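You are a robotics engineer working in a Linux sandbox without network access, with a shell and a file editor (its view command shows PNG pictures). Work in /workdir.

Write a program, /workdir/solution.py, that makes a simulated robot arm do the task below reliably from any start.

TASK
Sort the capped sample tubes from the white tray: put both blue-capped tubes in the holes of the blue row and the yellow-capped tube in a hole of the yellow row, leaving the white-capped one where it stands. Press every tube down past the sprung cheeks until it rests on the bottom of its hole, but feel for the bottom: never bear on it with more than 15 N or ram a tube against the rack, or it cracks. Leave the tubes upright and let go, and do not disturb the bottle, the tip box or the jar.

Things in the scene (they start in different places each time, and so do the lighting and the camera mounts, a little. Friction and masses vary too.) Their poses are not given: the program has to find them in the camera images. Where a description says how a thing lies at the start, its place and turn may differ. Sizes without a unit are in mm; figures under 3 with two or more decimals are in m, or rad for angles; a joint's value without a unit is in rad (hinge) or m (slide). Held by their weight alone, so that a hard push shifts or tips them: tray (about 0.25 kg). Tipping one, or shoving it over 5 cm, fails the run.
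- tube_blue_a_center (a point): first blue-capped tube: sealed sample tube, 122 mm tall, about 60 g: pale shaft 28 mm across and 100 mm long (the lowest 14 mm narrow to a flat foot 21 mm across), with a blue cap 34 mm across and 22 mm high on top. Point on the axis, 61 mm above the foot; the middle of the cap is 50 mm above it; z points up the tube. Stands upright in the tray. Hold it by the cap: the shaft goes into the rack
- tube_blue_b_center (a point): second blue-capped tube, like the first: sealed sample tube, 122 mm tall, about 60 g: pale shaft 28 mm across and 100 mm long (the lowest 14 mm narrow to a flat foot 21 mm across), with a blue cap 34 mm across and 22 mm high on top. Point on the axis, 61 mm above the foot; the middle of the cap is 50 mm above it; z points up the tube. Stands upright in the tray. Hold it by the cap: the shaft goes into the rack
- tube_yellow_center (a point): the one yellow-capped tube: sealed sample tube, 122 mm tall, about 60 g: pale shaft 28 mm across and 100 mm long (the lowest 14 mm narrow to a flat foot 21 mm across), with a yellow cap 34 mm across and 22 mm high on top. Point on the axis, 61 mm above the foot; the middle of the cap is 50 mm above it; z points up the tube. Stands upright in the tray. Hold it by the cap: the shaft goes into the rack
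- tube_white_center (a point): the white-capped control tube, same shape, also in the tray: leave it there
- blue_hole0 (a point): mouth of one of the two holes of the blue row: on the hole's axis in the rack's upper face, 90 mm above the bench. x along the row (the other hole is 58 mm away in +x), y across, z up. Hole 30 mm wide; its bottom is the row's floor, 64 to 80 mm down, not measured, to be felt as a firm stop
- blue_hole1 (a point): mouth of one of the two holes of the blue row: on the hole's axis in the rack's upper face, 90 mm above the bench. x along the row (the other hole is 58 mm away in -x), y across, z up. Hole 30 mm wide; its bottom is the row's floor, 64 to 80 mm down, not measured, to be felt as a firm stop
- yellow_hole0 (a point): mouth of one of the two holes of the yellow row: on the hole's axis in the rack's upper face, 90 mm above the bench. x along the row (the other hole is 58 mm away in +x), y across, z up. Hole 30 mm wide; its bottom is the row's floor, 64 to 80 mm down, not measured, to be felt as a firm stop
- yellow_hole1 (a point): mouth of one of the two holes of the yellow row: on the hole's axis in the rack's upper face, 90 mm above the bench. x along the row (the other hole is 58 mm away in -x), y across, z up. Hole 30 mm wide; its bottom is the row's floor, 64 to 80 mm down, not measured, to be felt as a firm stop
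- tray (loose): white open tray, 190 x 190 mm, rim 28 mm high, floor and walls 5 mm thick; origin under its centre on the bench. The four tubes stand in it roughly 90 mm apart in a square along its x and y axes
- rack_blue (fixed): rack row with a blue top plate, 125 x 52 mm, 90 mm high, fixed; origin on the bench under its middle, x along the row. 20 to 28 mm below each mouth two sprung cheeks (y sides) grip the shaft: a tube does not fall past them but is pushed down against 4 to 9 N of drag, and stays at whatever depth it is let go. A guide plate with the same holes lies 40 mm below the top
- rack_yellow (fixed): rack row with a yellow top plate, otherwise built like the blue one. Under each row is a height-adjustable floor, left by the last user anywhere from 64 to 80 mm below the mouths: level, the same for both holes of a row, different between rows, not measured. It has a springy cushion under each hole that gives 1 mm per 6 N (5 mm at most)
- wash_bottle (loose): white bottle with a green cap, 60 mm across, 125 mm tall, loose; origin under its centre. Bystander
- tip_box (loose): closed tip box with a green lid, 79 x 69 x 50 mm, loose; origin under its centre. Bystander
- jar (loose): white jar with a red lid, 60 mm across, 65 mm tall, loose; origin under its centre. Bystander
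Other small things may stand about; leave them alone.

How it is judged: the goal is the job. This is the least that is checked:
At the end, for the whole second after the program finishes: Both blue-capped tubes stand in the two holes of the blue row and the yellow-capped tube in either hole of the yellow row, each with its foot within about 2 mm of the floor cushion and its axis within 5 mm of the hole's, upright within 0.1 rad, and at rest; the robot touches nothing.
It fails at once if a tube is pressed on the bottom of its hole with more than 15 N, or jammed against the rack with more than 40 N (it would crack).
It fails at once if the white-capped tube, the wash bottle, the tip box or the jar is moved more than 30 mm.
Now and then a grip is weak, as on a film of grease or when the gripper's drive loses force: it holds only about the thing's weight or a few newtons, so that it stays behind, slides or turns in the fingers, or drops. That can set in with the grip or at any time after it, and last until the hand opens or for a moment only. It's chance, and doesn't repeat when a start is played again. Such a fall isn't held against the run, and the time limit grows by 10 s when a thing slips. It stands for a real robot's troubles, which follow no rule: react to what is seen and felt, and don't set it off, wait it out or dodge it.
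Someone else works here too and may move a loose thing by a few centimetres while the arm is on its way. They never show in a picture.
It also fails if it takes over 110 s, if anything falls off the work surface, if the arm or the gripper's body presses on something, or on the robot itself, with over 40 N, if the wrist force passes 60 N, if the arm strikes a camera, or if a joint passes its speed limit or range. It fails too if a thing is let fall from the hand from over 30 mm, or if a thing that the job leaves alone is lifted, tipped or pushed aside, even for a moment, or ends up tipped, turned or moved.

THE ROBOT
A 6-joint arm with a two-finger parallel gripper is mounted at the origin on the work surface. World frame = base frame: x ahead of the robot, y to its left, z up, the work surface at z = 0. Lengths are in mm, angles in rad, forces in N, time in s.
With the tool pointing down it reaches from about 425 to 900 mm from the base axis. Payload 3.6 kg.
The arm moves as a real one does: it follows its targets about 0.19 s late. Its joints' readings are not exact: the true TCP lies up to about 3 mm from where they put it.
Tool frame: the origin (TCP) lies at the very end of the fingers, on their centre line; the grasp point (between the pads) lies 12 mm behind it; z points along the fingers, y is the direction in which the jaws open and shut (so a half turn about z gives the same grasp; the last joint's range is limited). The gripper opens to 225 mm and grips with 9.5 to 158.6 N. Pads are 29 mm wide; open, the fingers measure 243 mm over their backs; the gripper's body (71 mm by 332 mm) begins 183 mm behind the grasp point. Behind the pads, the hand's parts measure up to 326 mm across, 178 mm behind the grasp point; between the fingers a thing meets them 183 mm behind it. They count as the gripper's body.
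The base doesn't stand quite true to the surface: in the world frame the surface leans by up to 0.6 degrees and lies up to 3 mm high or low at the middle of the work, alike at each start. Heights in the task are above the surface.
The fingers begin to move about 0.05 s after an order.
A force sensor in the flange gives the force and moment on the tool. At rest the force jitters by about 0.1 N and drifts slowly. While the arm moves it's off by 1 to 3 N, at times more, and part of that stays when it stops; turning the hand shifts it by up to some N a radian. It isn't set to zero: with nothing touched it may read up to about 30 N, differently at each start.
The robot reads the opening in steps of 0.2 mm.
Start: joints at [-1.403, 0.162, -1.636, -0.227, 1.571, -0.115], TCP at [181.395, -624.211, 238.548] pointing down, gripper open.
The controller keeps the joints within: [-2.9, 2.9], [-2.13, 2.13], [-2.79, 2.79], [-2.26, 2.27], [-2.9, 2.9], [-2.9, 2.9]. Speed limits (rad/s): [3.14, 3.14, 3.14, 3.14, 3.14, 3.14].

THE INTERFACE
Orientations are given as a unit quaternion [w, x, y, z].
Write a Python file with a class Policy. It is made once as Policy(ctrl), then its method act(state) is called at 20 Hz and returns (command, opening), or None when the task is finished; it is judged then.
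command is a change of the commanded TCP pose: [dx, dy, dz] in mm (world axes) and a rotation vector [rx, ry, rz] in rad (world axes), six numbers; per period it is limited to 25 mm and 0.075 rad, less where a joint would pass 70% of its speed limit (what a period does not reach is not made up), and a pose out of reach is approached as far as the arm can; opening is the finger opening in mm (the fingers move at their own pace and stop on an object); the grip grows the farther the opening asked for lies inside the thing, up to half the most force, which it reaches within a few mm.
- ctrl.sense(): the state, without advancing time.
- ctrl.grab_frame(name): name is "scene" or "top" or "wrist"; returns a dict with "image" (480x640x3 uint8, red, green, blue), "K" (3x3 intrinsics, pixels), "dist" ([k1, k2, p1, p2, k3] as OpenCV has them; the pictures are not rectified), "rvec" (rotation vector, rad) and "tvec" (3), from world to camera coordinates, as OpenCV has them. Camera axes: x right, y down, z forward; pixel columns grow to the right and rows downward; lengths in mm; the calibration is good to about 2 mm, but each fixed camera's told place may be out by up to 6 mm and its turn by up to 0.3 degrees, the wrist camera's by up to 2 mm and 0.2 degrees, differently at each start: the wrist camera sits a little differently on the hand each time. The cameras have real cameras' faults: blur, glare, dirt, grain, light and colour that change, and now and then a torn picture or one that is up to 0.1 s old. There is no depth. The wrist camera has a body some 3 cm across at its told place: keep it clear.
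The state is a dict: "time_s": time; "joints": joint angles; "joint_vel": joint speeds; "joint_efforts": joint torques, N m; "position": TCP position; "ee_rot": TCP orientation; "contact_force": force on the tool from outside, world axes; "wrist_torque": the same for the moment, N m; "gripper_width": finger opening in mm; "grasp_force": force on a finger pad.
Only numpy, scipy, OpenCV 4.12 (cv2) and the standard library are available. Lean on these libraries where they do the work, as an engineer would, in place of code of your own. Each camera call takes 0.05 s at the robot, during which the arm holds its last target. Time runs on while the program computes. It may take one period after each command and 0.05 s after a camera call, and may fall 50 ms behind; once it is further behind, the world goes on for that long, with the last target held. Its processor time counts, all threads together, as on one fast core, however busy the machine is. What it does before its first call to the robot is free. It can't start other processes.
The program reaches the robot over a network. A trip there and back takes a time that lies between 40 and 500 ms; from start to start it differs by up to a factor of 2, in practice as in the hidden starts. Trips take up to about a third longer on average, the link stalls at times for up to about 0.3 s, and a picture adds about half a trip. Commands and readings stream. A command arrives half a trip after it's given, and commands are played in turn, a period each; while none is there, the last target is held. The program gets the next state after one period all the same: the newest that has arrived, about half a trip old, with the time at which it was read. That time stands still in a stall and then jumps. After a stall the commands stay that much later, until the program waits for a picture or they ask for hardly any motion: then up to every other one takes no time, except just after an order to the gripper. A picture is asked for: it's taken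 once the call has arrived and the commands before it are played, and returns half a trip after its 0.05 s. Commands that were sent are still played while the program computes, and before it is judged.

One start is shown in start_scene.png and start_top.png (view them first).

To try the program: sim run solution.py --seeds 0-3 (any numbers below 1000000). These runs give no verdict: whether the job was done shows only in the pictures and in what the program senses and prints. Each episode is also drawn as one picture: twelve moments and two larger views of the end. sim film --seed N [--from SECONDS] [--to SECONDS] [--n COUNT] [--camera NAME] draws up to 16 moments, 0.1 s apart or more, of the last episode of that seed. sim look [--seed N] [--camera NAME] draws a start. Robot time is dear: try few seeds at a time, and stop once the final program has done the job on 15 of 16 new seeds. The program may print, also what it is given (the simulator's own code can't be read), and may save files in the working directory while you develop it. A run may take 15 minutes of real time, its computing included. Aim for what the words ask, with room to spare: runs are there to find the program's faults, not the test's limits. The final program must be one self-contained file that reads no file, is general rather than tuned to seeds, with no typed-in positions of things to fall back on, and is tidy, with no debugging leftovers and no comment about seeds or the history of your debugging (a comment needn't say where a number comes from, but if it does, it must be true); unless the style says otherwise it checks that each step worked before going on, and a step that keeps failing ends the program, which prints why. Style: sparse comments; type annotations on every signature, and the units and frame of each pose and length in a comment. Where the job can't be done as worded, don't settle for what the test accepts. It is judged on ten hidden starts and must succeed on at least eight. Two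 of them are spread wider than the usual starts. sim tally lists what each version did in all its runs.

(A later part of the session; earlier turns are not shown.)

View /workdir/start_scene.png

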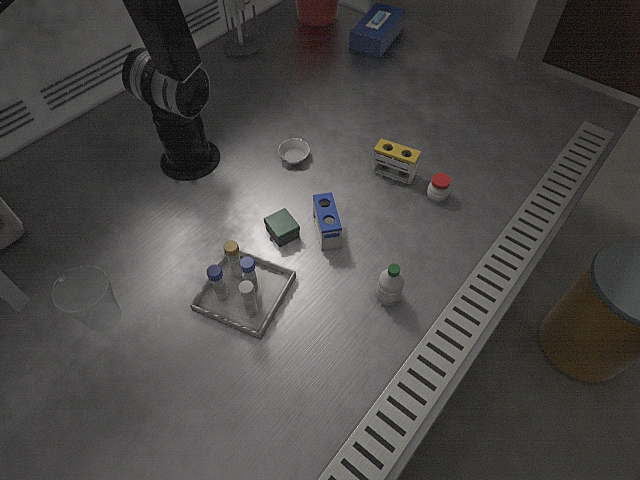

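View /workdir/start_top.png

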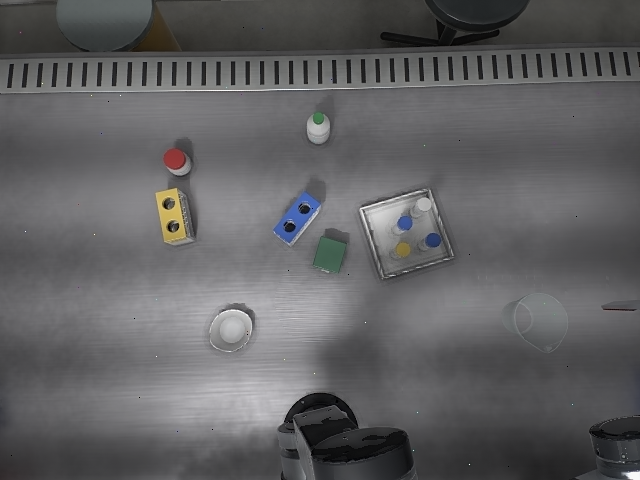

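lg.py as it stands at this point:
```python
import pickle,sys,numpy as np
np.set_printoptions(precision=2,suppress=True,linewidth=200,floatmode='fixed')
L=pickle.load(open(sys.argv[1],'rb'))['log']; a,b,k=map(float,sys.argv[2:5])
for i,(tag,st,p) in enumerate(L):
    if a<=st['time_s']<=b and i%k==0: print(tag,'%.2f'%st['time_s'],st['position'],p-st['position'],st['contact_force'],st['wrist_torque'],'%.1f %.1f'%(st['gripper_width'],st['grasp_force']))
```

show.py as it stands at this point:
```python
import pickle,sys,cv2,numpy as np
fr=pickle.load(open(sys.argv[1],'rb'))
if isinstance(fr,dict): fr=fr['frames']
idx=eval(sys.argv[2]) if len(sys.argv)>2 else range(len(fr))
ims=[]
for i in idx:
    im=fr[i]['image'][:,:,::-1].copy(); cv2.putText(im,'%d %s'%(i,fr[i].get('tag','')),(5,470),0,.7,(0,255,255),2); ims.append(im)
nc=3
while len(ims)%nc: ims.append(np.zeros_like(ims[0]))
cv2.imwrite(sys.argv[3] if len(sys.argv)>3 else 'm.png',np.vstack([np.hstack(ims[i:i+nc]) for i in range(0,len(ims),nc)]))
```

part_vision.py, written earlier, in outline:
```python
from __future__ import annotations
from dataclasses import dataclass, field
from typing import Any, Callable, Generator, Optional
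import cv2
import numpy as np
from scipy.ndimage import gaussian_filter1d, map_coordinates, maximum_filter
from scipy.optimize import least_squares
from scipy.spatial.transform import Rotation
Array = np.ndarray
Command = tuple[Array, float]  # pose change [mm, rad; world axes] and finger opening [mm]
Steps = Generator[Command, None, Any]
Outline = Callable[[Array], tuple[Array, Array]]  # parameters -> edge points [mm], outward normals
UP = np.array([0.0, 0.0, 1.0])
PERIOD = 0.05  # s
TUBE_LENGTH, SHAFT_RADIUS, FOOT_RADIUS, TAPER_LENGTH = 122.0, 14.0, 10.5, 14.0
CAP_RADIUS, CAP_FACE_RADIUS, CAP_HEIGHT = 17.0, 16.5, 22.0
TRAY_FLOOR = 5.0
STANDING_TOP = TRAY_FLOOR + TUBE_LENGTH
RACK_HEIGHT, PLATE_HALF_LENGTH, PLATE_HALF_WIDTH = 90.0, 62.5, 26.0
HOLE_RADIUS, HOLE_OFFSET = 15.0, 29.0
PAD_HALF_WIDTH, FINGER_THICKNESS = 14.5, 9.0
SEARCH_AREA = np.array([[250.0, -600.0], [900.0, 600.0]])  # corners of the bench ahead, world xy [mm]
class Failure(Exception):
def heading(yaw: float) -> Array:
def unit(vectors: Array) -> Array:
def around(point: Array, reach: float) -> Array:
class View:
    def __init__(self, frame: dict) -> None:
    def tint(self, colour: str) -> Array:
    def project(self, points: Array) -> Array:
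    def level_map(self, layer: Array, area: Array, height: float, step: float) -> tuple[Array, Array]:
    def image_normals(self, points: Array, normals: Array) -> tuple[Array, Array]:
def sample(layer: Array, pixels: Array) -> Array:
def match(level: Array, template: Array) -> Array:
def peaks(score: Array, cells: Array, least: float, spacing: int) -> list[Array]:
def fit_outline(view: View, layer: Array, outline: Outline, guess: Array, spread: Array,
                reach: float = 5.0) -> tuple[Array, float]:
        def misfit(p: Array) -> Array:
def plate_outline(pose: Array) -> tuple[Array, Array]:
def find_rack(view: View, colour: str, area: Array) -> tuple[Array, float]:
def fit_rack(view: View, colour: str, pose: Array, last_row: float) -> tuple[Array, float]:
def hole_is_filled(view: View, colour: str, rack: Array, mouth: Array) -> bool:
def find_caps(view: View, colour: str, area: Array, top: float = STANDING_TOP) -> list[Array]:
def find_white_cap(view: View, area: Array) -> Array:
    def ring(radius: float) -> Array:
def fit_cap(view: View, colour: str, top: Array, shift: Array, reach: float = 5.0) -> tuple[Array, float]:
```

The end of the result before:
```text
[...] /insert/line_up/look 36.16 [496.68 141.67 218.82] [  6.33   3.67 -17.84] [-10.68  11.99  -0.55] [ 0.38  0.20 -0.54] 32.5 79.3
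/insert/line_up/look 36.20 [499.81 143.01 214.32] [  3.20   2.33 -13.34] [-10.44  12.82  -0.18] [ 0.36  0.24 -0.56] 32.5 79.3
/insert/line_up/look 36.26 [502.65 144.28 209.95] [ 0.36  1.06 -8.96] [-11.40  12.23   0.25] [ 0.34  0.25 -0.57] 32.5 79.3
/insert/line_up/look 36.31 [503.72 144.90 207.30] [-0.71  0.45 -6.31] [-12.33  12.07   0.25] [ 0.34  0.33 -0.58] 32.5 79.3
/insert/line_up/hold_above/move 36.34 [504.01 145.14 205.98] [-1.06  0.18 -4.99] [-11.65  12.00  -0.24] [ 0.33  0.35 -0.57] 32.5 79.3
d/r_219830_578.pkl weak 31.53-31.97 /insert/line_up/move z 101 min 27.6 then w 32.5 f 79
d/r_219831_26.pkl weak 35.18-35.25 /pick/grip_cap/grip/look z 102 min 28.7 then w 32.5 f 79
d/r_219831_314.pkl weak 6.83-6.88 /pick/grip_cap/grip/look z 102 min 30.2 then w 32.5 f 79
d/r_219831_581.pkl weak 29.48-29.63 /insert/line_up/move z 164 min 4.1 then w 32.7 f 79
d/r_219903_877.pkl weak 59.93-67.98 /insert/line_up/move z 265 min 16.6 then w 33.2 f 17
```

```bash
cd /workdir; python3 - <<'E'
import pickle,numpy as np
L=pickle.load(open('d/r_219830_578.pkl','rb'))['log']
F=np.array([l[1]['contact_force'] for l in L]); n=np.linalg.norm(F-F[0],axis=1)
for i in np.argsort(-n)[:8]: print(L[i][0],L[i][1]['time_s'],n[i].round(1),(F[i]-F[0]).round(1))
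E
cat > part_drop.py <<'E'

_P2=Policy
class Policy(_P2):
    def job(s):
        arm=s.arm
        yield from s.survey()
        for colour,frac in(('blue',.45),('yellow',.7),('blue',.25)):
            held=yield from s.pick(colour)
            yield from s.rise()
            a=arm.target.position.copy(); b=at_height(s.mouth(colour,-1),270); n=[0]
            def go():
                if np.linalg.norm(arm.target.position-a)>frac*np.linalg.norm(b-a): arm.opening=40
                return True
            yield from arm.move(b,pointing_down(0),go)
            s.report('dropped')
            yield from arm.move(at_height(a+(b-a)*frac,380),pointing_down(0)); arm.opening=200
            yield from arm.look(); yield from arm.look(settle=20)
        yield from arm.move(np.array([480,0,200.])); yield from arm.look()
        yield from arm.move(np.array([480,150,200.])); yield from arm.look()
        yield from arm.move(np.array([550,-100,330.]))
        arm.opening=50
        for ax,ang in(((1,0,0),1.0),((1,0,0),0),((1,0,0),-1.0),((1,0,0),0),((0,1,0),.6),((0,1,0),-.6)):
            yield from arm.move(arm.target.position,Rotation.from_rotvec(np.array(ax)*ang)*pointing_down(0)); yield from arm.wait(10); print(ax,ang,arm.state['joints'],arm.state['position'])
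        yield from arm.move(np.array([250,-560,330.]),pointing_down(-1.2)); yield from arm.look('top'); yield from arm.look('scene')
E
cat dev.py part_drop.py > drop.py; sim run drop.py --seeds 12
```

```text
/release 24.5583 21.2 [-13.5  -6.7  14.9]
/release 24.525 20.7 [-13.3  -6.7  14.4]
/release 24.625 20.5 [-13.   -6.9  14.3]
/release 24.475 20.3 [-13.3  -6.8  13.7]
/release 48.8417 19.8 [-13.6  -5.5  13.3]
/release 48.975 19.7 [-13.2  -5.8  13.5]
/release 49.0167 19.5 [-13.   -5.7  13.3]
/release 48.9333 19.2 [-12.7  -6.1  13.1]
seed 12: ran (57.87 s, 0.1 s of it while the program computed)
  peaks (forces smoothed over 0.04 s; joint_speed as a share of its limit): {'wrist_N': 9.61, 'joint_speed': 0.68}
  printed:
     10.3 s  dropped
     21.6 s  dropped
     33.3 s  dropped
    (1, 0, 0) 1.0 [-0.77  0.45 -0.98  0.97  2.22 -1.06] [549.89 -99.66 329.83]
    (1, 0, 0) 0 [-0.32 -0.07 -1.61  0.03  1.57 -0.32] [ 550.19 -100.21  329.36]
    (1, 0, 0) -1.0 [ 0.26  0.07 -1.73  0.15  0.63  0.46] [549.14 -99.71 329.95]
    (1, 0, 0) 0 [-0.31 -0.07 -1.62  0.03  1.57 -0.31] [550.1  -99.11 330.1 ]
    (0, 1, 0) 0.6 [-0.24  0.59 -0.54  0.98  1.46 -0.21] [ 551.04 -100.83  328.95]
    (0, 1, 0) -0.6 [-0.52 -0.44 -2.46 -1.01  1.86 -0.43] [551.03 -99.3  329.23]
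    /workdir/d/r_220095_472.pkl
seed 12 drawn, picture: /workdir/pics/film_13_12.png
1 run
```

```bash
cd /workdir; python3 lg.py d/r_219830_578.pkl 23.9 25.2 1; python3 an.py d/r_220095_472.pkl n | grep -c .; python3 show.py d/r_220095_472.pkl '[5,6,10,11,15,16,17,18,19]' m.png
```

View /workdir/m.png

```text
/insert/press_home/run 23.93 [448.33 125.13 110.92] [ 0.25 -0.49 -1.57] [-12.29  10.60   5.23] [-0.13  0.30 -0.58] 32.5 79.2
/insert/press_home/run 23.98 [448.37 125.14 110.80] [ 0.21 -0.50 -1.60] [-12.43  10.79   5.46] [-0.10  0.39 -0.56] 32.5 79.2
/insert/press_home/run 24.02 [448.41 125.14 110.67] [ 0.17 -0.51 -1.58] [-12.37  10.81   5.97] [-0.11  0.53 -0.56] 32.5 79.2
/insert/press_home/run 24.07 [448.47 125.15 110.54] [ 0.11 -0.52 -1.48] [-13.40  10.52   8.09] [-0.19  0.83 -0.56] 32.5 79.2
/insert/press_home/run 24.12 [448.51 125.15 110.38] [ 0.07 -0.52 -1.36] [-13.46  10.03   8.54] [-0.24  0.85 -0.56] 32.5 79.2
/insert/press_home/run 24.18 [448.57 125.15 110.22] [-0.01 -0.53 -1.24] [-14.67   9.94   9.45] [-0.33  1.21 -0.57] 32.5 79.2
/insert/press_home/run 24.23 [448.61 125.16 110.09] [-0.06 -0.55 -1.13] [-15.44   9.38  10.81] [-0.44  1.39 -0.57] 32.5 79.2
/insert/press_home/run 24.28 [448.64 125.15 109.90] [-0.13 -0.57 -0.97] [-15.65   8.93  11.80] [-0.54  1.67 -0.56] 32.5 79.2
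/insert/press_home 24.33 [448.68 125.16 109.76] [-0.17 -0.58  0.00] [-16.79   8.73  13.21] [-0.66  2.00 -0.57] 32.5 79.2
/release 24.38 [448.70 125.15 109.61] [-0.19 -0.57  0.14] [-17.21   8.51  14.33] [-0.78  2.16 -0.58] 32.5 79.2
/release 24.43 [448.71 125.15 109.50] [-0.20 -0.57  0.25] [-18.05   8.38  15.22] [-0.82  2.37 -0.57] 32.5 79.2
/release 24.48 [448.76 125.16 109.45] [-0.24 -0.58  0.31] [-18.90   7.86  15.83] [-0.91  2.66 -0.58] 32.5 79.2
/release 24.52 [448.75 125.15 109.36] [-0.24 -0.57  0.40] [-18.86   7.96  16.55] [-0.92  2.65 -0.58] 32.5 79.2
/release 24.56 [448.76 125.16 109.34] [-0.25 -0.57  0.42] [-19.06   7.98  17.02] [-0.95  2.76 -0.59] 32.5 79.2
/release 24.62 [448.76 125.15 109.31] [-0.25 -0.57  0.45] [-18.56   7.79  16.39] [-0.99  2.62 -0.59] 32.5 79.2
/release 24.68 [448.75 125.17 109.29] [-0.24 -0.59  0.47] [-13.83   8.54   8.47] [-0.50  0.88 -0.57] 32.9 2.9
/release 24.73 [448.64 125.20 109.19] [-0.13 -0.62  0.56] [-12.79  11.93   1.97] [ 0.39  0.38 -0.55] 37.0 0.0
/rise/move 24.77 [448.64 125.19 109.19] [-0.13 -0.61  0.92] [-12.32  11.15   1.54] [ 0.28  0.42 -0.57] 42.9 0.0
/rise/move 24.78 [448.65 125.20 109.20] [-0.13 -0.62  3.13] [-12.94  11.09   1.72] [ 0.31  0.41 -0.57] 43.8 0.0
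/rise/move 24.83 [448.65 125.20 109.21] [-0.14 -0.62  8.37] [-12.90  11.79   1.91] [ 0.32  0.40 -0.57] 47.9 0.0
/rise/move 24.93 [448.66 125.20 109.21] [-0.15 -0.62 17.14] [-11.84  11.34   2.33] [ 0.33  0.38 -0.57] 49.8 0.0
/rise/move 24.98 [448.65 125.19 109.20] [-0.14 -0.61 29.40] [-11.99  11.65   2.12] [ 0.32  0.39 -0.56] 50.0 0.0
/rise/move 25.02 [448.65 125.20 109.21] [-0.14 -0.61 44.65] [-12.33  11.59   2.03] [ 0.33  0.38 -0.54] 50.0 0.0
/rise/move 25.06 [448.65 125.20 109.20] [-0.14 -0.62 62.09] [-12.47  11.70   2.04] [ 0.32  0.40 -0.56] 50.0 0.0
/rise/move 25.11 [448.65 125.20 109.20] [-0.14 -0.62 80.68] [-12.48  11.64   2.47] [ 0.32  0.40 -0.56] 50.0 0.0
/rise/move 25.15 [448.53 125.18 109.14] [-0.02 -0.60 99.32] [-10.95  11.99   4.36] [ 0.34  0.22 -0.56] 50.0 0.0
25
```

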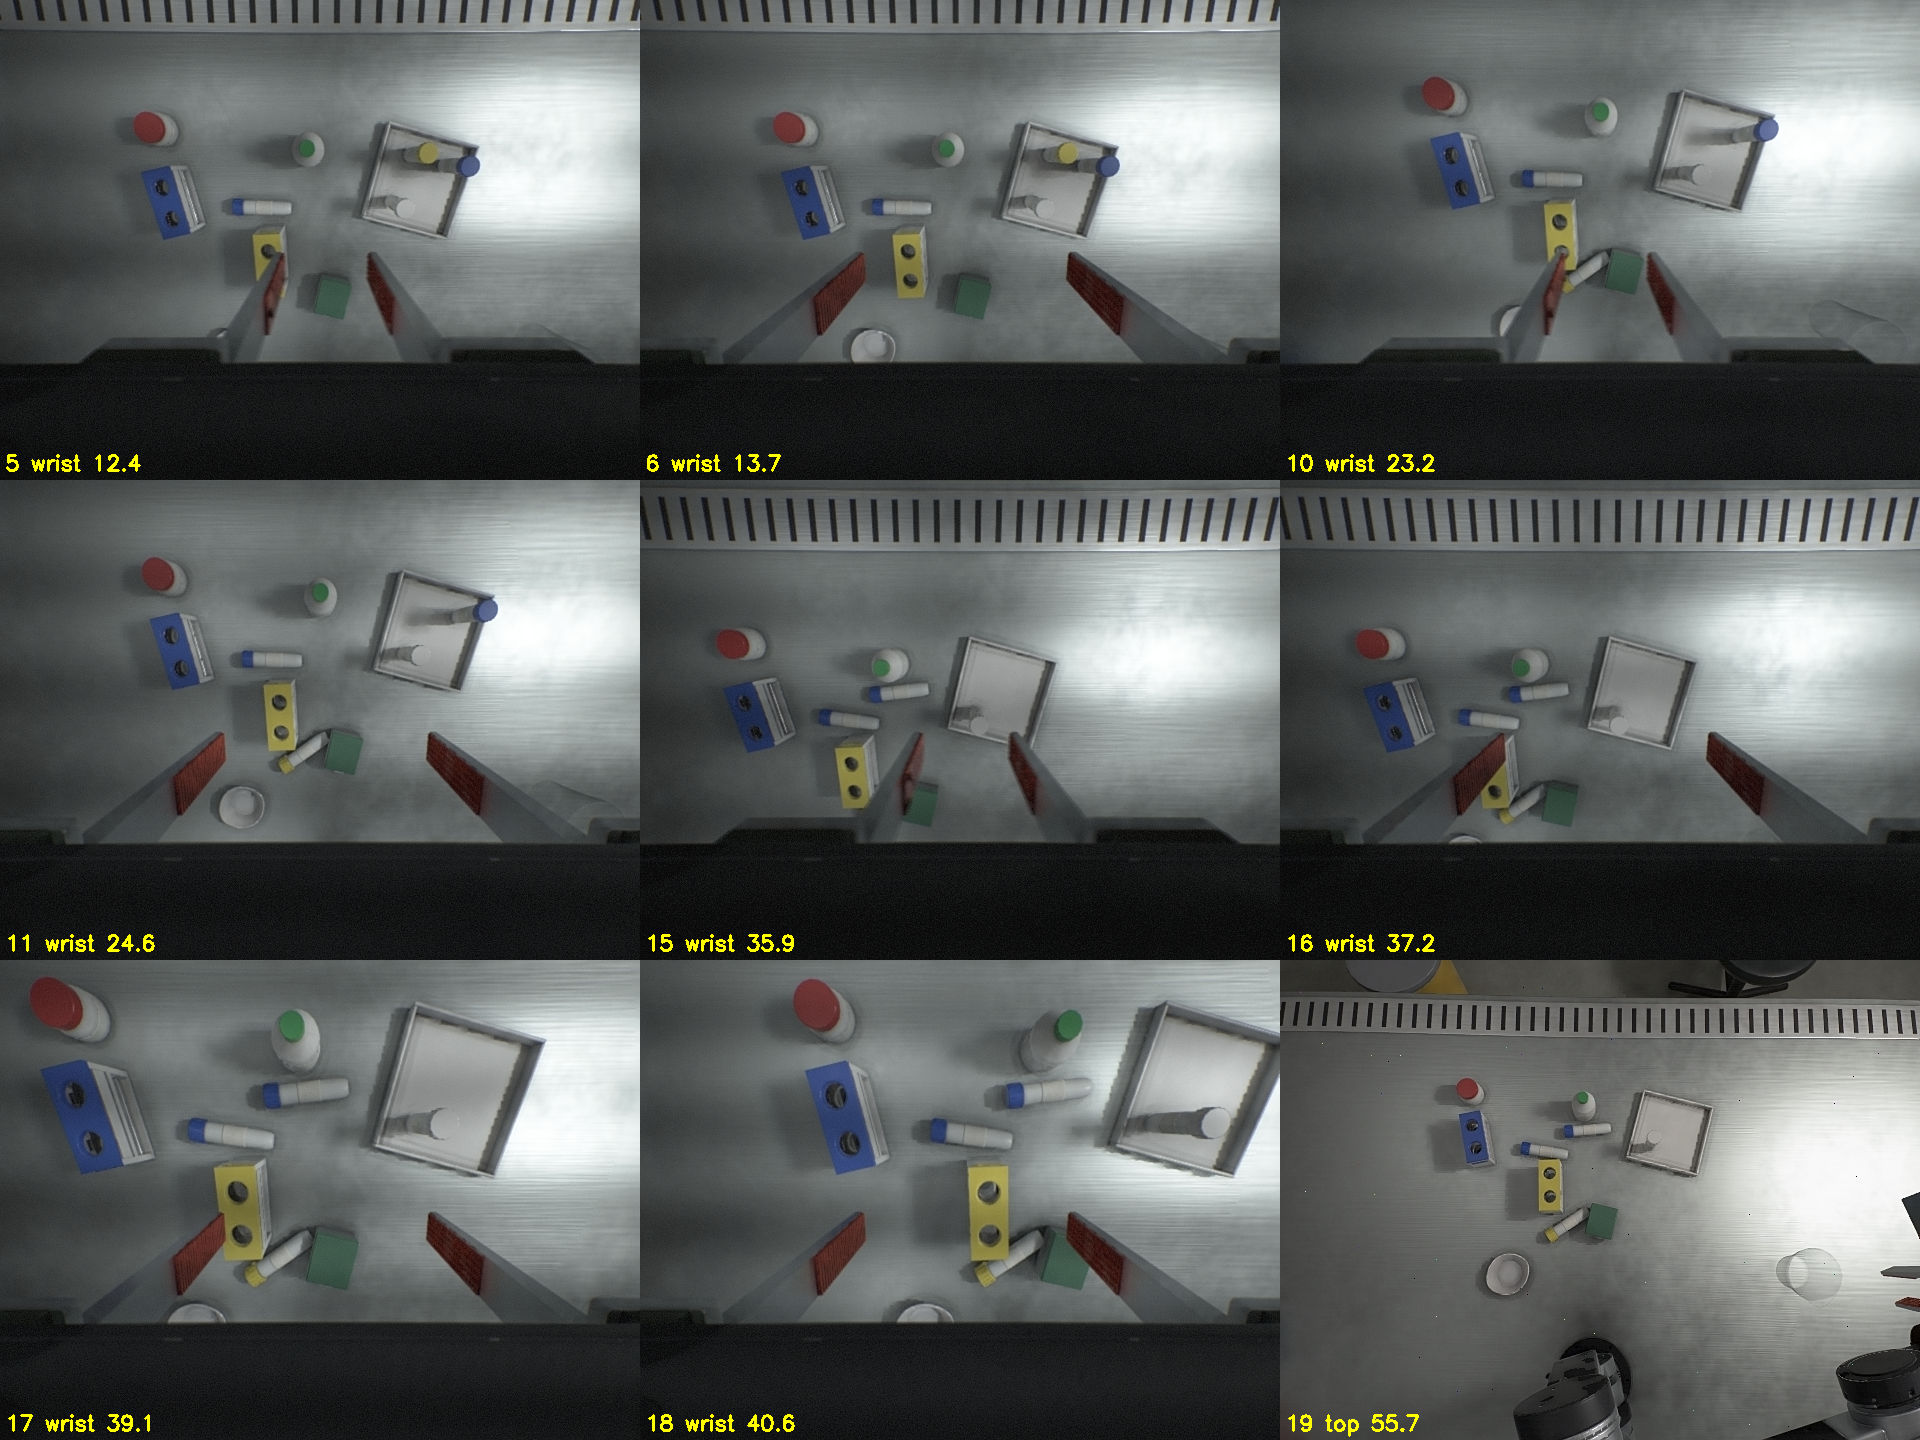

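```bash
cd /workdir; cat > peak.py <<'E'
import pickle,sys,numpy as np
np.set_printoptions(precision=2,suppress=True,linewidth=200)
for fn in sys.argv[1:]:
    L=pickle.load(open(fn,'rb'))['log']; T=[l[0] for l in L]; Z=np.array([l[1]['position'][2] for l in L]); F=np.array([l[1]['contact_force'] for l in L]); C=np.array([l[2][2] for l in L]); t=np.array([l[1]['time_s'] for l in L])
    out=[]
    for i in range(1,len(L)-30):
        if T[i].endswith('release') and 'press_home' not in T[i] and 'press_home' in T[i-1]:
            j=max(k for k in range(i) if 'resting' in T[k]); f0=F[j-4:j+1].mean(0); w=slice(i-5,i+14); k=i-5+np.argmax(F[w,2]); zp=Z[w].min()
            m=[q for q in range(j,i) if 2.5<Z[q]-zp<6]; drag=np.median(F[m,2])-f0[2]
            on=max(q for q in range(j,i) if F[q-1:q+2,2].mean()-f0[2]<drag+.7)
            ch=next((q for q in range(j,i) if F[q:q+3,2].min()-f0[2]>2),j)
            out.append('peak %.1f drag %.1f comp %.2f lat %.1f cheek-bottom %.1f t %.1f'%(F[k,2]-f0[2],drag,Z[on]-zp+.12,np.hypot(*(F[k]-f0)[:2]),Z[ch]-Z[on],t[i]-t[j]))
    print(fn[2:],' | '.join(out))
E
python3 peak.py d/r_219*.pkl; python3 - <<'E'
import pickle,numpy as np,glob
np.set_printoptions(precision=2,suppress=True,linewidth=200)
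for fn in sorted(glob.glob('d/r_219*.pkl')):
    L=pickle.load(open(fn,'rb'))['log']
    # true command = logged target minus resync jumps
    off=np.array([181.395,-624.211,238.548])-L[0][2]; o=[]
    for i in range(1,len(L)):
        if 'grip/look' in L[i-1][0] and 'grip/look' not in L[i][0]:
            d=L[i][2]-L[i-1][2]; d2=L[i+1][2]-L[i][2]
            o.append(np.r_[d[:2],(L[i+2][1]['position']-L[i-1][2])[2]])
    print(fn,L[0][1]['position'],np.array(o).ravel())
E
cat > kin.py <<'E'
import pickle,numpy as np
from scipy.spatial.transform import Rotation as R
from scipy.optimize import least_squares
np.set_printoptions(precision=2,suppress=True,linewidth=200)
L=pickle.load(open('d/r_220095_472.pkl','rb'))['log'][::6]
Q=np.array([l[1]['joints'] for l in L]); P=np.array([l[1]['position'] for l in L]); Z=R.from_quat([l[1]['ee_rot'] for l in L],scalar_first=True).as_matrix()[:,:,2]
c,s=np.cos(Q[:,0]),np.sin(Q[:,0]); loc=lambda V:np.c_[c*V[:,0]+s*V[:,1],-s*V[:,0]+c*V[:,1],V[:,2]]
p=loc(P); z=loc(Z)
for sg in([1,-1,1],[1,-1,-1],[1,1,1],[1,1,-1]):
    a=Q[:,1]; b=a+sg[1]*Q[:,2]; d=b+sg[2]*Q[:,3]; A=[];y=[]; o=np.zeros(len(a)); I=o+1
    A=np.vstack([np.c_[o,np.sin(a),np.sin(b),o,np.sin(d),z[:,0]],np.c_[o,o,o,I,o,z[:,1]],np.c_[I,np.cos(a),np.cos(b),o,np.cos(d),z[:,2]]]); y=p.T.ravel()
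    x=np.linalg.lstsq(A,y,rcond=None)[0]; print(sg,x,np.abs(A@x-y).max())
E
python3 kin.py
```

```text
r_219668_1330.pkl peak 11.7 drag 2.8 comp 1.98 lat 3.9 cheek-bottom 34.8 t 9.8 | peak 11.7 drag 3.0 comp 1.88 lat 3.5 cheek-bottom 37.7 t 10.1 | peak 11.9 drag 2.6 comp 2.36 lat 2.7 cheek-bottom 42.0 t 11.1
r_219668_250.pkl peak 11.4 drag 2.6 comp 1.94 lat 2.4 cheek-bottom 42.3 t 10.7 | peak 11.2 drag 2.7 comp 2.11 lat 2.7 cheek-bottom 43.6 t 10.5 | peak 11.2 drag 1.9 comp 2.24 lat 2.3 cheek-bottom 44.3 t 11.8
r_219830_578.pkl peak 15.1 drag 2.9 comp 1.85 lat 7.4 cheek-bottom 43.0 t 11.8 | peak 14.0 drag 3.0 comp 1.86 lat 7.2 cheek-bottom 43.1 t 11.6 | peak 11.1 drag 3.3 comp 1.80 lat 2.1 cheek-bottom 34.6 t 9.3
r_219831_26.pkl peak 10.9 drag 2.5 comp 2.02 lat 3.2 cheek-bottom 47.4 t 12.2 | peak 13.4 drag 3.6 comp 2.53 lat 3.7 cheek-bottom 48.1 t 9.8 | peak 11.3 drag 2.6 comp 1.91 lat 1.9 cheek-bottom 44.7 t 9.9
r_219831_314.pkl peak 11.5 drag 2.4 comp 2.02 lat 2.9 cheek-bottom 49.2 t 11.9 | peak 10.9 drag 1.9 comp 2.03 lat 2.4 cheek-bottom 49.9 t 12.4 | peak 12.4 drag 2.7 comp 2.47 lat 2.5 cheek-bottom 43.5 t 9.4
r_219831_581.pkl peak 13.1 drag 3.2 comp 2.55 lat 4.8 cheek-bottom 36.7 t 8.7 | peak 12.8 drag 3.0 comp 2.02 lat 4.1 cheek-bottom 37.6 t 9.1 | peak 10.8 drag 2.9 comp 2.86 lat 3.7 cheek-bottom 35.2 t 8.4
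r_219903_877.pkl peak 11.0 drag 1.9 comp 3.05 lat 2.9 cheek-bottom 48.6 t 12.7 | peak 11.2 drag 2.5 comp 2.80 lat 3.1 cheek-bottom 47.8 t 11.9 | peak 12.5 drag 2.5 comp 2.75 lat 5.4 cheek-bottom 34.6 t 12.2
d/r_219668_1330.pkl [ 181.34 -623.91  238.04] [ 0.28 -0.38  0.77 -0.06 -0.33  0.06  0.05  0.24 -0.06]
d/r_219668_250.pkl [ 181.34 -623.92  238.04] [ 0.27 -0.38  0.74  0.04 -0.11  0.1  -0.06  0.17 -0.15]
d/r_219830_578.pkl [ 181.35 -623.91  238.04] [ 0.26 -0.5   0.81 -0.01  0.01 -0.02  0.05  0.01  0.02]
d/r_219831_26.pkl [ 181.34 -623.91  238.03] [ 0.31 -0.38  0.77  0.05 -0.03  0.01  0.54 -0.33  0.85 -0.64  0.29 -0.86]
d/r_219831_314.pkl [ 181.34 -623.91  238.04] [ 0.41 -0.02  0.82 -0.19 -0.7  -0.04 -0.21 -0.04 -0.24  0.8   0.61  0.63]
d/r_219831_581.pkl [ 181.34 -623.91  238.03] [ 0.27 -0.45  0.78  0.05 -0.01  0.03 -0.24 -0.2  -0.05]
d/r_219903_877.pkl [ 181.34 -623.91  238.04] [ 0.18 -0.52  0.76  0.14  0.07  0.09 -0.01  0.03 -0.08 -0.27  0.05 -0.27  0.05  0.01  0.06]
[1, -1, 1] [279.9  429.4  344.54  74.79 240.9  387.78] 5.684341886080801e-13
[1, -1, -1] [ 324.86  382.49  749.84   74.81 -192.82  380.98] 157.49419308832012
[1, 1, 1] [ 271.89  370.59 -830.85   74.87  343.18  360.75] 755.2115423974429
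[1, 1, -1] [ 197.01  434.81   -0.69   74.95 -545.8   333.86] 412.72704389965526
```

```bash
cd /workdir; cat >> part_vision.py <<'E'


def find_lying_cap(view: View, colour: str, area: Array, rack: Array) -> Optional[Array]:
    """Middle, world [mm], of a cap lying on its side; the rack of that colour and its tubes are ignored."""
    tint = view.tint(colour)
    ring = (CAP_RADIUS + 3) * np.array([heading(a) for a in np.arange(12) * np.pi / 6])
    plate = plate_outline(rack)[0]
    solids = [np.vstack([p + 0.35 * ring for p in (*plate[:, None], *plate[:, None] - 5 * UP)])]
    for side in (-1, 1):
        mouth = np.r_[rack[:2], RACK_HEIGHT] + side * HOLE_OFFSET * heading(rack[2])
        solids.append(np.vstack([mouth + ring + rise * UP for rise in (0, 60)]))
    for solid in solids:
        cv2.fillConvexPoly(tint, cv2.convexHull(view.project(solid).astype(np.int32)), 0)
    step = 2.0  # mm
    level, cells = view.level_map(tint, area, CAP_RADIUS + 3, step)
    _, labels, stats, _ = cv2.connectedComponentsWithStats((level > 0.1).astype(np.uint8))
    misfit = np.abs(np.log(stats[:, cv2.CC_STAT_AREA] * step**2 / (2.4 * CAP_RADIUS * CAP_HEIGHT) + 1e-6))
    misfit[0] = np.inf
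    return cells[labels == misfit.argmin()].mean(0) - 3 * UP if misfit.min() < 1.2 else None


def find_shaft(view: View, cap: Array) -> float:
    """Yaw [rad] from a lying cap, world [mm], to its tube's foot: where two straight edges run out from it."""
    along, across = np.mgrid[16:96:3.0, -20:20.1:1.0]
    flank = np.abs(np.abs(across[0]) - SHAFT_RADIUS + 1) < 4

    def edges(yaw: float) -> float:
        strip = sample(view.paleness, view.project(
            cap + along[..., None] * heading(yaw) + across[..., None] * heading(yaw + np.pi / 2)))
        slope = np.tanh(gaussian_filter1d(strip, 1.2, axis=1, order=1) / 4).mean(0)
        inward = -np.sign(across[0]) * slope
        strength = np.maximum(inward, -0.6 * inward)
        return float(strength[flank & (across[0] < 0)].max() + strength[flank & (across[0] > 0)].max())

    yaws = np.linspace(-np.pi, np.pi, 180, endpoint=False)
    return float(yaws[gaussian_filter1d([edges(yaw) for yaw in yaws], 1.0, mode="wrap").argmax()])


def busyness(view: View) -> Array:
    """Per pixel, how unlike the bare bench the picture is: relative change of colour per pixel."""
    logs = cv2.GaussianBlur(np.log(np.dstack([view.grey, view.paleness]) + 15), (0, 0), 1.3)
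    return np.hypot(*np.gradient(logs, axis=(0, 1))).max(2)


def find_clear_spot(view: View, near: Array) -> Array:
    """Bare bench within easy reach, world [mm], with room to stand a tube up, as near a point as may be."""
    step = 5.0  # mm
    level, cells = view.level_map(busyness(view), SEARCH_AREA, 0.0, step)
    room = cv2.distanceTransform((level < 0.035).astype(np.uint8), cv2.DIST_L2, 5) * step
    reach = np.hypot(cells[..., 0], cells[..., 1])
    usable = (reach > 470) & (reach < 720) & (cells[..., 0] > 400) & (np.abs(cells[..., 1]) < 500)
    merit = np.minimum(room, 115) - 0.04 * np.linalg.norm(cells - near, axis=-1)
    return cells[usable][merit[usable].argmax()]
E
cat > t4.py <<'E'
from part_vision import *
import pickle,time,glob
np.set_printoptions(precision=2,suppress=True,linewidth=200)
D=pickle.load(open('d/r_220095_472.pkl','rb')); fr=D['frames']
racks={c:find_rack(View(fr[1]),c,SEARCH_AREA)[0] for c in('blue','yellow')}; ims=[]
for i in(6,11,16,17,18,19):
    v=View(fr[i]); im=fr[i]['image'][:,:,::-1].copy(); im[busyness(v)>.035]//=2
    for c in racks:
        t0=time.process_time(); cap=find_lying_cap(v,c,SEARCH_AREA,racks[c])
        if cap is None: print(i,c,None); continue
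        y=find_shaft(v,cap); sp=find_clear_spot(v,cap); print(i,c,cap,round(y,2),sp,time.process_time()-t0)
        cv2.line(im,*[tuple(v.project(p).astype(int)) for p in(cap,cap+111*heading(y))],(0,0,255)); cv2.circle(im,tuple(v.project(sp).astype(int)),5,(0,255,0))
        print('   standing',find_caps(v,c,SEARCH_AREA))
    ims.append(im)
for fn in glob.glob('d/r_219*.pkl')[:6]:
    f=pickle.load(open(fn,'rb'))['frames'][1]; v=View(f); im=f['image'][:,:,::-1].copy(); im[busyness(v)>.035,2]=255; sp=find_clear_spot(v,np.array([500,0,0])); cv2.circle(im,tuple(v.project(sp).astype(int)),5,(0,255,0)); ims.append(im); print(sp)
cv2.imwrite('m.png',np.vstack([np.hstack(ims[i:i+3]) for i in range(0,12,3)]))
E
python3 t4.py
```

View /workdir/m.png

```text
6 blue [564.35 188.83  17.  ] -1.61 [505. 490.   0.] 0.09812492500000003
   standing [array([ 646., -246.,  127.]), array([577., 162., 127.])]
6 yellow [ 667.5  -206.07   17.  ] -1.47 [ 550. -415.    0.] 0.08916939800000012
   standing [array([ 664., -171.,  127.])]
11 blue [564.02 188.48  17.  ] -1.61 [510. 485.   0.] 0.08803859800000002
   standing [array([ 646., -243.,  127.]), array([568., 165., 127.])]
11 yellow [340.39 115.08  17.  ] -0.98 [425. 460.   0.] 0.09019869000000003
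   standing []
16 blue [612.61  77.63  17.  ] -1.47 [445. 495.   0.] 0.0877962779999999
   standing [array([628.,  48., 127.]), array([589., 144., 127.])]
16 yellow [343.74 114.27  17.  ] -0.98 [445. 495.   0.] 0.08644822500000005
   standing []
17 blue [611.84  74.89  17.  ] -1.47 [405. 455.   0.] 0.08733121700000002
   standing [array([568., 150., 127.]), array([604.,  60., 127.])]
17 yellow [337.85 114.69  17.  ] -0.94 [405. 455.   0.] 0.08718104700000007
   standing []
18 blue [563.59 186.56  17.  ] -1.71 [525. 480.   0.] 0.08859175800000019
   standing [array([604.,  90., 127.]), array([565., 180., 127.])]
18 yellow [335.92 113.51  17.  ] -0.98 [475. 475.   0.] 0.08891130599999997
   standing []
19 blue [561.64 191.1   17.  ] -1.68 [405. 480.   0.] 0.08899016699999995
   standing [array([541., 177., 127.]), array([586.,  72., 127.])]
19 yellow [338.43 116.3   17.  ] -0.98 [405. 480.   0.] 0.08328613400000018
   standing [array([334., 108., 127.])]
[520. 380.   0.]
[ 510. -390.    0.]
[ 500. -100.    0.]
[ 640. -220.    0.]
[ 655. -165.    0.]
[685. 180.   0.]
```

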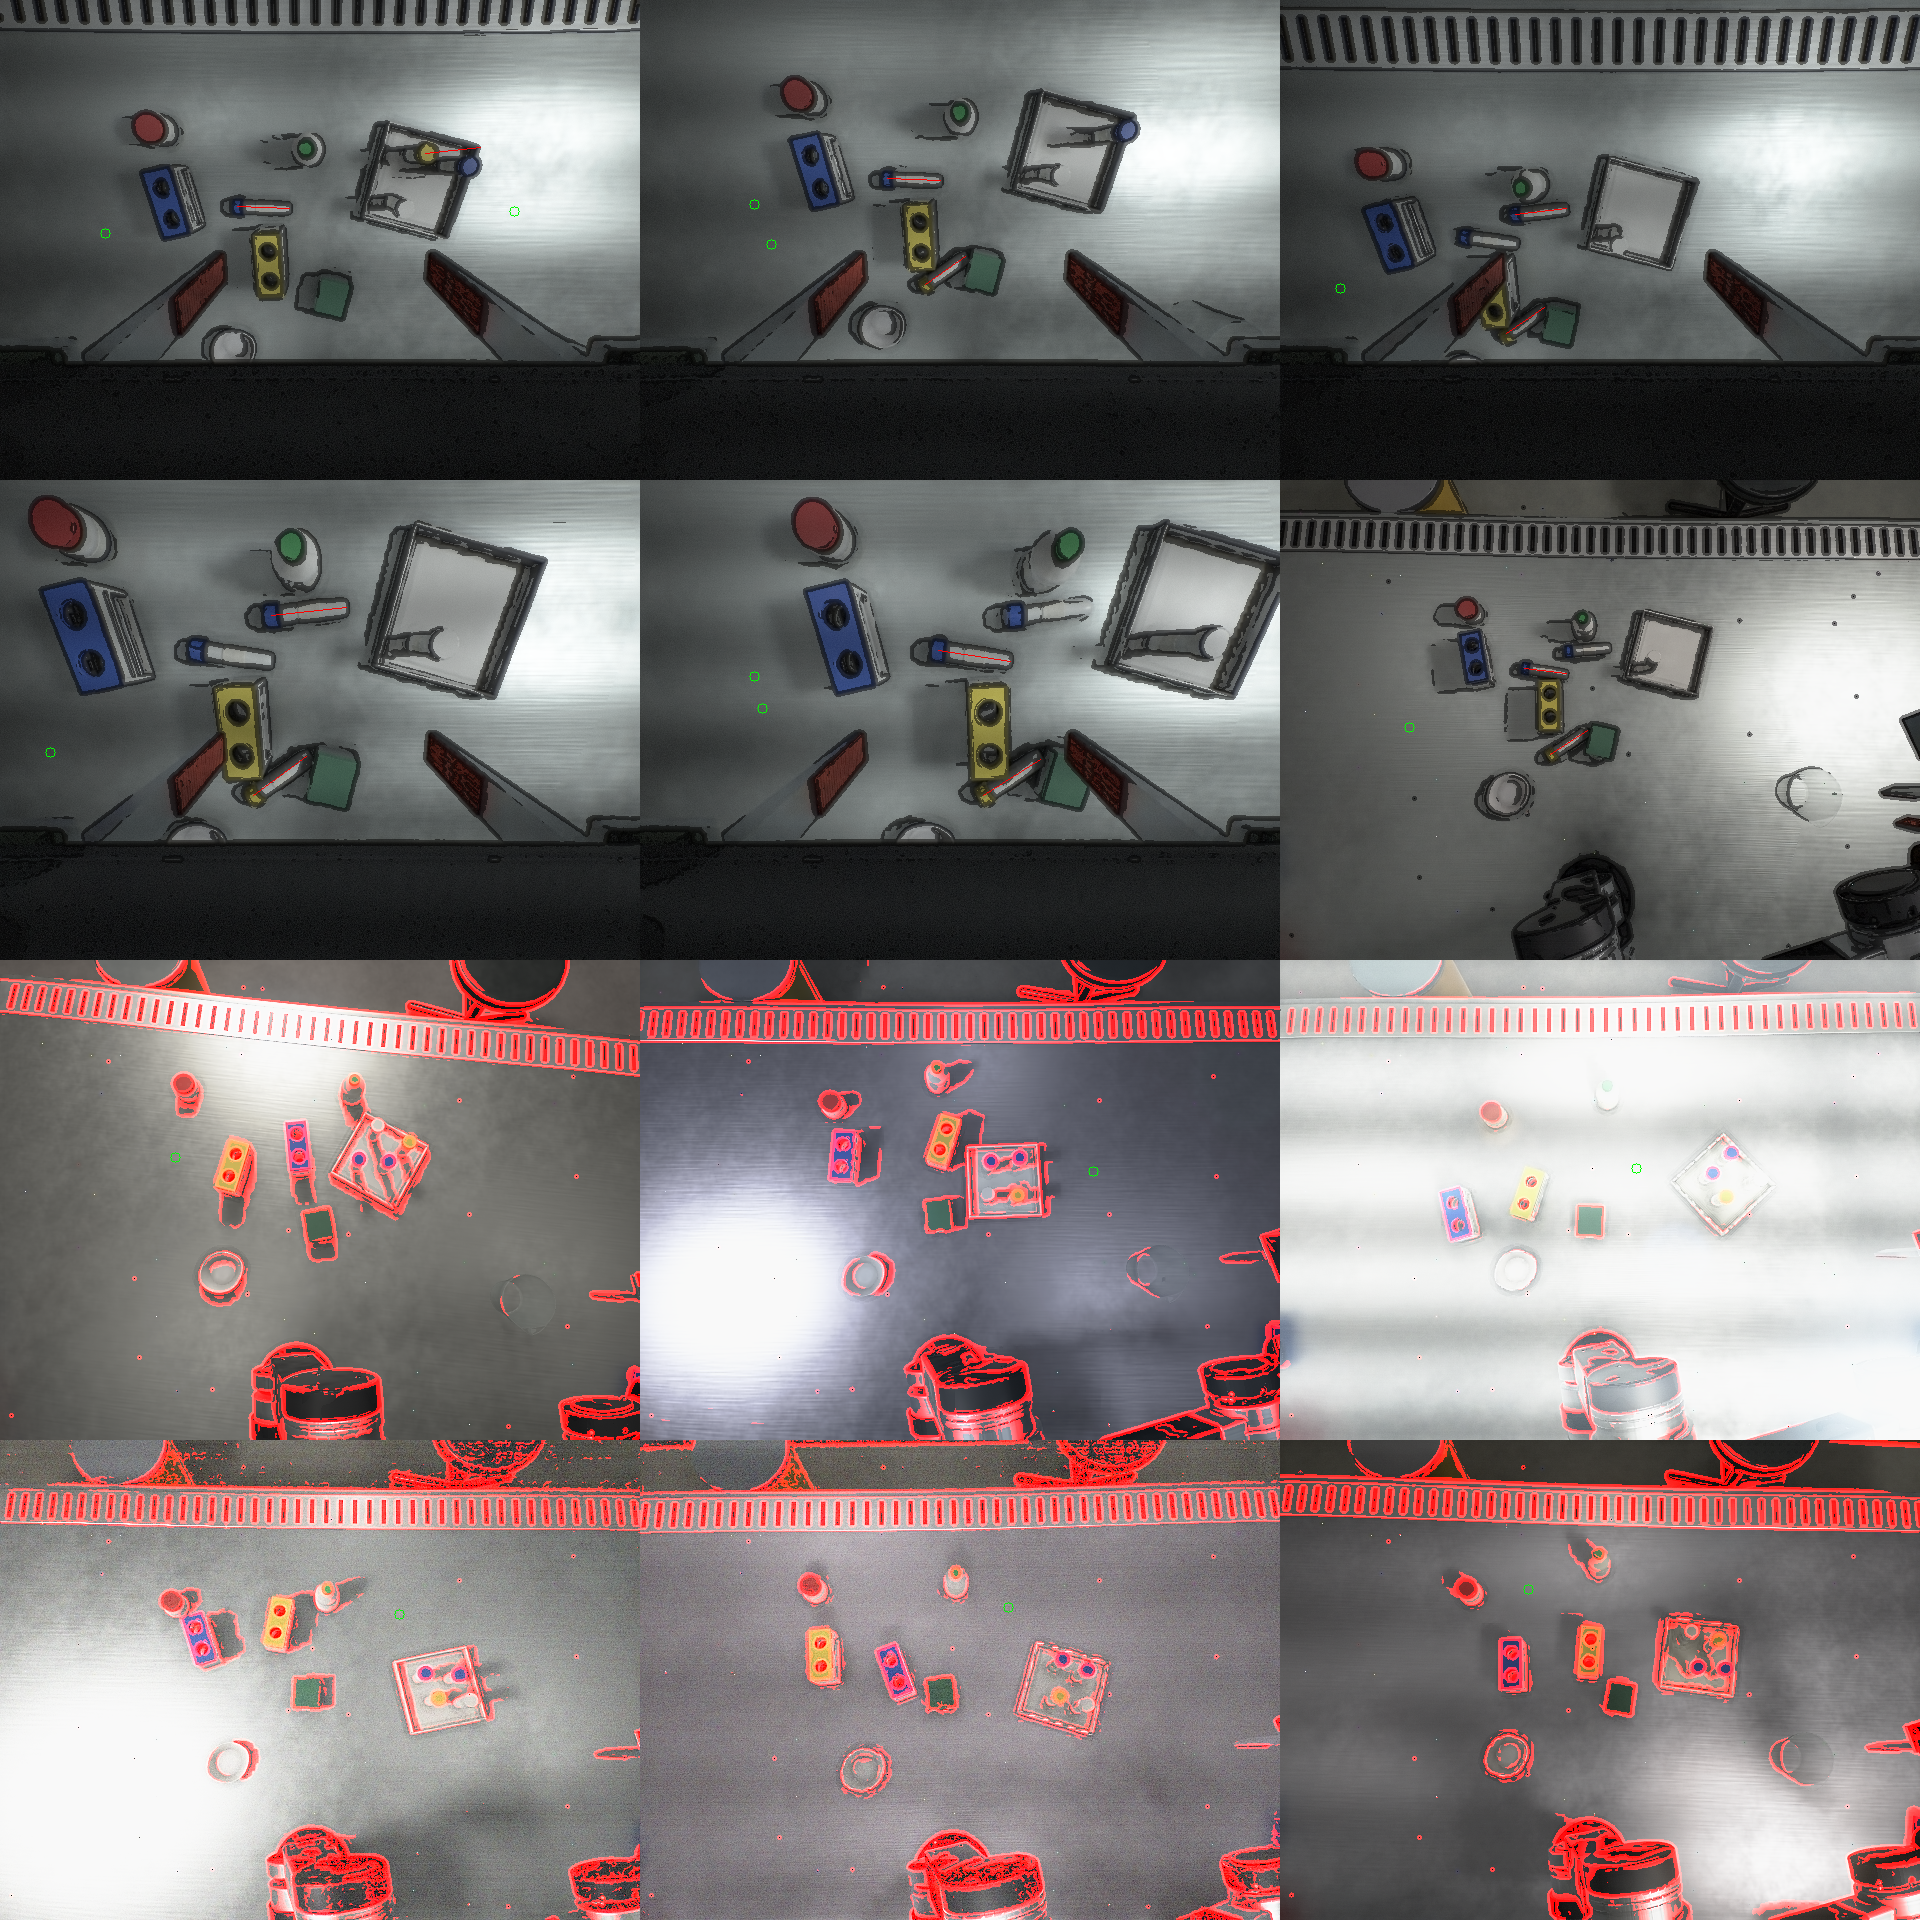

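```bash
cd /workdir; python3 lg.py d/r_220095_472.pkl 42.5 53 4 | cut -c1-90 | head -60
```

```text
/move 42.65 [549.54 -99.10 329.11] [ 0.46 -0.90  0.89] [ 6.08 15.21 -2.73] [-1.26  0.32  0
/move 42.88 [548.70 -98.68 327.73] [ 1.30 -1.32  2.27] [ 7.22 12.17 -3.20] [-2.42  0.34  0
/move 43.08 [548.55 -98.81 327.59] [ 1.45 -1.19  2.41] [ 5.70 12.42 -4.11] [-3.35  0.34  0
 43.28 [548.94 -99.46 328.17] [ 1.06 -0.54  1.83] [ 5.23 12.04 -5.42] [-3.90  0.38  0.27] 
 43.47 [549.34 -99.80 328.82] [ 0.66 -0.20  1.18] [ 5.04 14.00 -5.50] [-3.99  0.39  0.29] 
/move 43.67 [549.89 -99.66 329.83] [ 0.11 -0.34  0.17] [ 5.73 14.98 -4.26] [-3.88  0.38  0
/move 43.83 [549.93 -99.54 329.95] [ 0.07 -0.46  0.05] [ 5.80 14.63 -4.22] [-3.86  0.39  0
/move 44.08 [549.92 -99.54 329.86] [ 0.08 -0.46  0.14] [ 5.63 14.45 -4.49] [-3.83  0.39  0
/move 44.27 [ 551.47 -101.99  329.16] [-1.47  1.99  0.84] [ 5.55 12.57 -5.87] [-4.04  0.39
/move 44.48 [ 550.98 -101.98  328.82] [-0.98  1.98  1.18] [ 5.57 13.62 -4.88] [-3.80  0.40
/move 44.67 [ 550.39 -101.01  328.33] [-0.39  1.01  1.67] [ 5.21 13.36 -4.34] [-3.02  0.37
/move 44.88 [ 549.99 -100.19  327.94] [0.01 0.19 2.06] [ 4.43 14.72 -3.44] [-1.96  0.33  0
 45.08 [ 550.27 -100.10  328.41] [-0.27  0.10  1.59] [ 6.45 15.59 -2.77] [-1.09  0.32  0.0
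 45.25 [ 550.73 -100.18  329.08] [-0.73  0.18  0.92] [ 5.67 14.62 -2.93] [-0.70  0.30 -0.0
 45.48 [ 550.30 -100.33  329.29] [-0.30  0.33  0.71] [ 5.68 13.41 -3.48] [-0.71  0.31 -0.0
/move 45.68 [549.99 -99.84 329.58] [ 0.01 -0.16  0.42] [ 5.56 13.03 -3.32] [-0.72  0.32 -0
/move 45.88 [549.91 -99.63 329.68] [ 0.09 -0.37  0.32] [ 5.88 12.82 -3.48] [-0.74  0.31 -0
/move 46.06 [549.82 -99.80 329.61] [ 0.18 -0.20  0.39] [ 6.07 11.07 -4.29] [-0.79  0.31 -0
/move 46.26 [549.54 -99.89 329.19] [ 0.46 -0.11  0.81] [ 4.77 10.62 -2.07] [-0.45  0.29 -0
/move 46.48 [ 548.41 -100.02  329.35] [1.59 0.02 0.65] [ 6.44 11.80 -2.49] [ 0.58  0.12 -0
/move 46.63 [ 549.25 -100.49  332.52] [ 0.75  0.49 -2.52] [ 5.56 14.43 -0.57] [ 1.46  0.10
 46.75 [ 549.73 -100.50  333.19] [ 0.27  0.50 -3.19] [ 5.52 15.54 -2.74] [ 2.11  0.13 -0.1
 47.08 [546.99 -99.88 328.67] [ 3.01 -0.12  1.33] [ 5.36 14.36 -3.83] [ 3.17  0.07 -0.17] 
 47.28 [548.78 -99.74 330.04] [ 1.22 -0.26 -0.04] [ 5.67 14.99 -2.59] [ 3.15  0.03 -0.16] 
/move 47.46 [549.61 -99.69 329.92] [ 0.39 -0.31  0.08] [ 5.73 13.93 -1.35] [ 3.16  0.01 -0
/move 47.67 [549.88 -99.67 329.79] [ 0.12 -0.33  0.21] [ 5.18 13.54 -1.11] [ 3.14  0.01 -0
/move 47.88 [550.58 -98.84 329.31] [-0.58 -1.16  0.69] [ 3.47 14.67 -5.20] [ 3.62  0.11 -0
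/move 48.07 [552.21 -97.82 330.09] [-2.21 -2.18 -0.09] [ 5.92 16.11 -2.83] [ 3.11  0.05 -0
/move 48.28 [550.54 -99.03 328.69] [-0.54 -0.97  1.31] [ 6.33 15.38  0.42] [ 2.32 -0.01 -0
/move 48.43 [546.69 -99.83 323.31] [ 3.31 -0.17  6.69] [ 6.42 14.12 -1.94] [ 1.67  0.17 -0
/move 48.66 [549.38 -99.62 324.10] [ 0.62 -0.38  5.90] [ 5.46 12.10 -1.86] [ 0.29  0.15 -0
 48.86 [549.74 -99.50 328.07] [ 0.26 -0.50  1.93] [ 5.17 11.37 -0.86] [-0.51  0.42 -0.07] 
 49.07 [550.24 -99.26 330.34] [-0.24 -0.74 -0.34] [ 5.32 12.73 -3.43] [-0.75  0.33 -0.05] 
/move 49.27 [550.07 -99.18 330.02] [-0.07 -0.82 -0.02] [ 5.82 13.32 -3.29] [-0.74  0.32 -0
/move 49.42 [550.00 -99.40 329.85] [ 0.00 -0.60  0.15] [ 6.16 13.68 -2.97] [-0.74  0.32 -0
/move 49.67 [550.07 -99.57 329.86] [-0.07 -0.43  0.14] [ 5.39 13.48 -2.64] [-0.77  0.28 -0
/move 49.88 [ 550.37 -100.64  330.21] [-0.37  0.64 -0.21] [ 3.12 13.23 -3.64] [-0.72  0.43
 50.07 [ 551.92 -101.24  330.65] [-1.92  1.24 -0.65] [ 4.99 12.81 -2.66] [-0.72 -0.51  0.1
 50.25 [ 553.05 -101.42  330.76] [-3.05  1.42 -0.76] [ 8.02 13.70 -3.94] [-0.65 -1.44  0.2
 50.46 [ 551.04 -100.83  328.95] [-1.04  0.83  1.05] [ 7.44 13.86 -4.53] [-0.56 -1.86  0.2
/move 50.67 [ 550.28 -100.76  329.58] [-0.28  0.76  0.42] [ 5.71 12.94 -3.00] [-0.56 -1.72
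/move 50.88 [550.24 -99.99 330.14] [-0.24 -0.01 -0.14] [ 5.75 13.56 -3.03] [-0.52 -1.74  0
/move 51.07 [549.60 -99.59 328.54] [ 0.40 -0.41  1.46] [ 6.32 12.31 -4.74] [-0.52 -1.88  0
/move 51.27 [550.90 -99.35 328.29] [-0.90 -0.65  1.71] [ 6.68 13.00 -3.09] [-0.50 -1.74  0
/move 51.46 [552.52 -99.22 329.65] [-2.52 -0.78  0.35] [ 6.89 13.92 -3.42] [-0.59 -1.26  0
/move 51.68 [553.73 -99.69 330.63] [-3.73 -0.31 -0.63] [ 6.66 12.75 -1.71] [-0.71 -0.22  0
/move 51.86 [ 554.13 -100.08  330.26] [-4.13  0.08 -0.26] [ 5.38 13.06 -1.54] [-0.74  0.74
/move 52.05 [ 553.86 -100.31  329.15] [-3.86  0.31  0.85] [ 4.21 14.14 -2.59] [-0.76  1.65
 52.27 [ 552.91 -100.14  328.30] [-2.91  0.14  1.70] [ 5.41 12.92 -3.36] [-0.74  2.27 -0.3
 52.48 [551.82 -99.68 328.29] [-1.82 -0.32  1.71] [ 5.64 12.93 -4.13] [-0.72  2.49 -0.44] 
 52.67 [551.23 -99.25 329.04] [-1.23 -0.75  0.96] [ 5.53 13.41 -3.07] [-0.71  2.43 -0.42] 
/move 52.88 [550.54 -99.59 329.64] [-2.37 -3.23  0.36] [ 6.65 13.50 -3.38] [-0.72  2.44 -0
```

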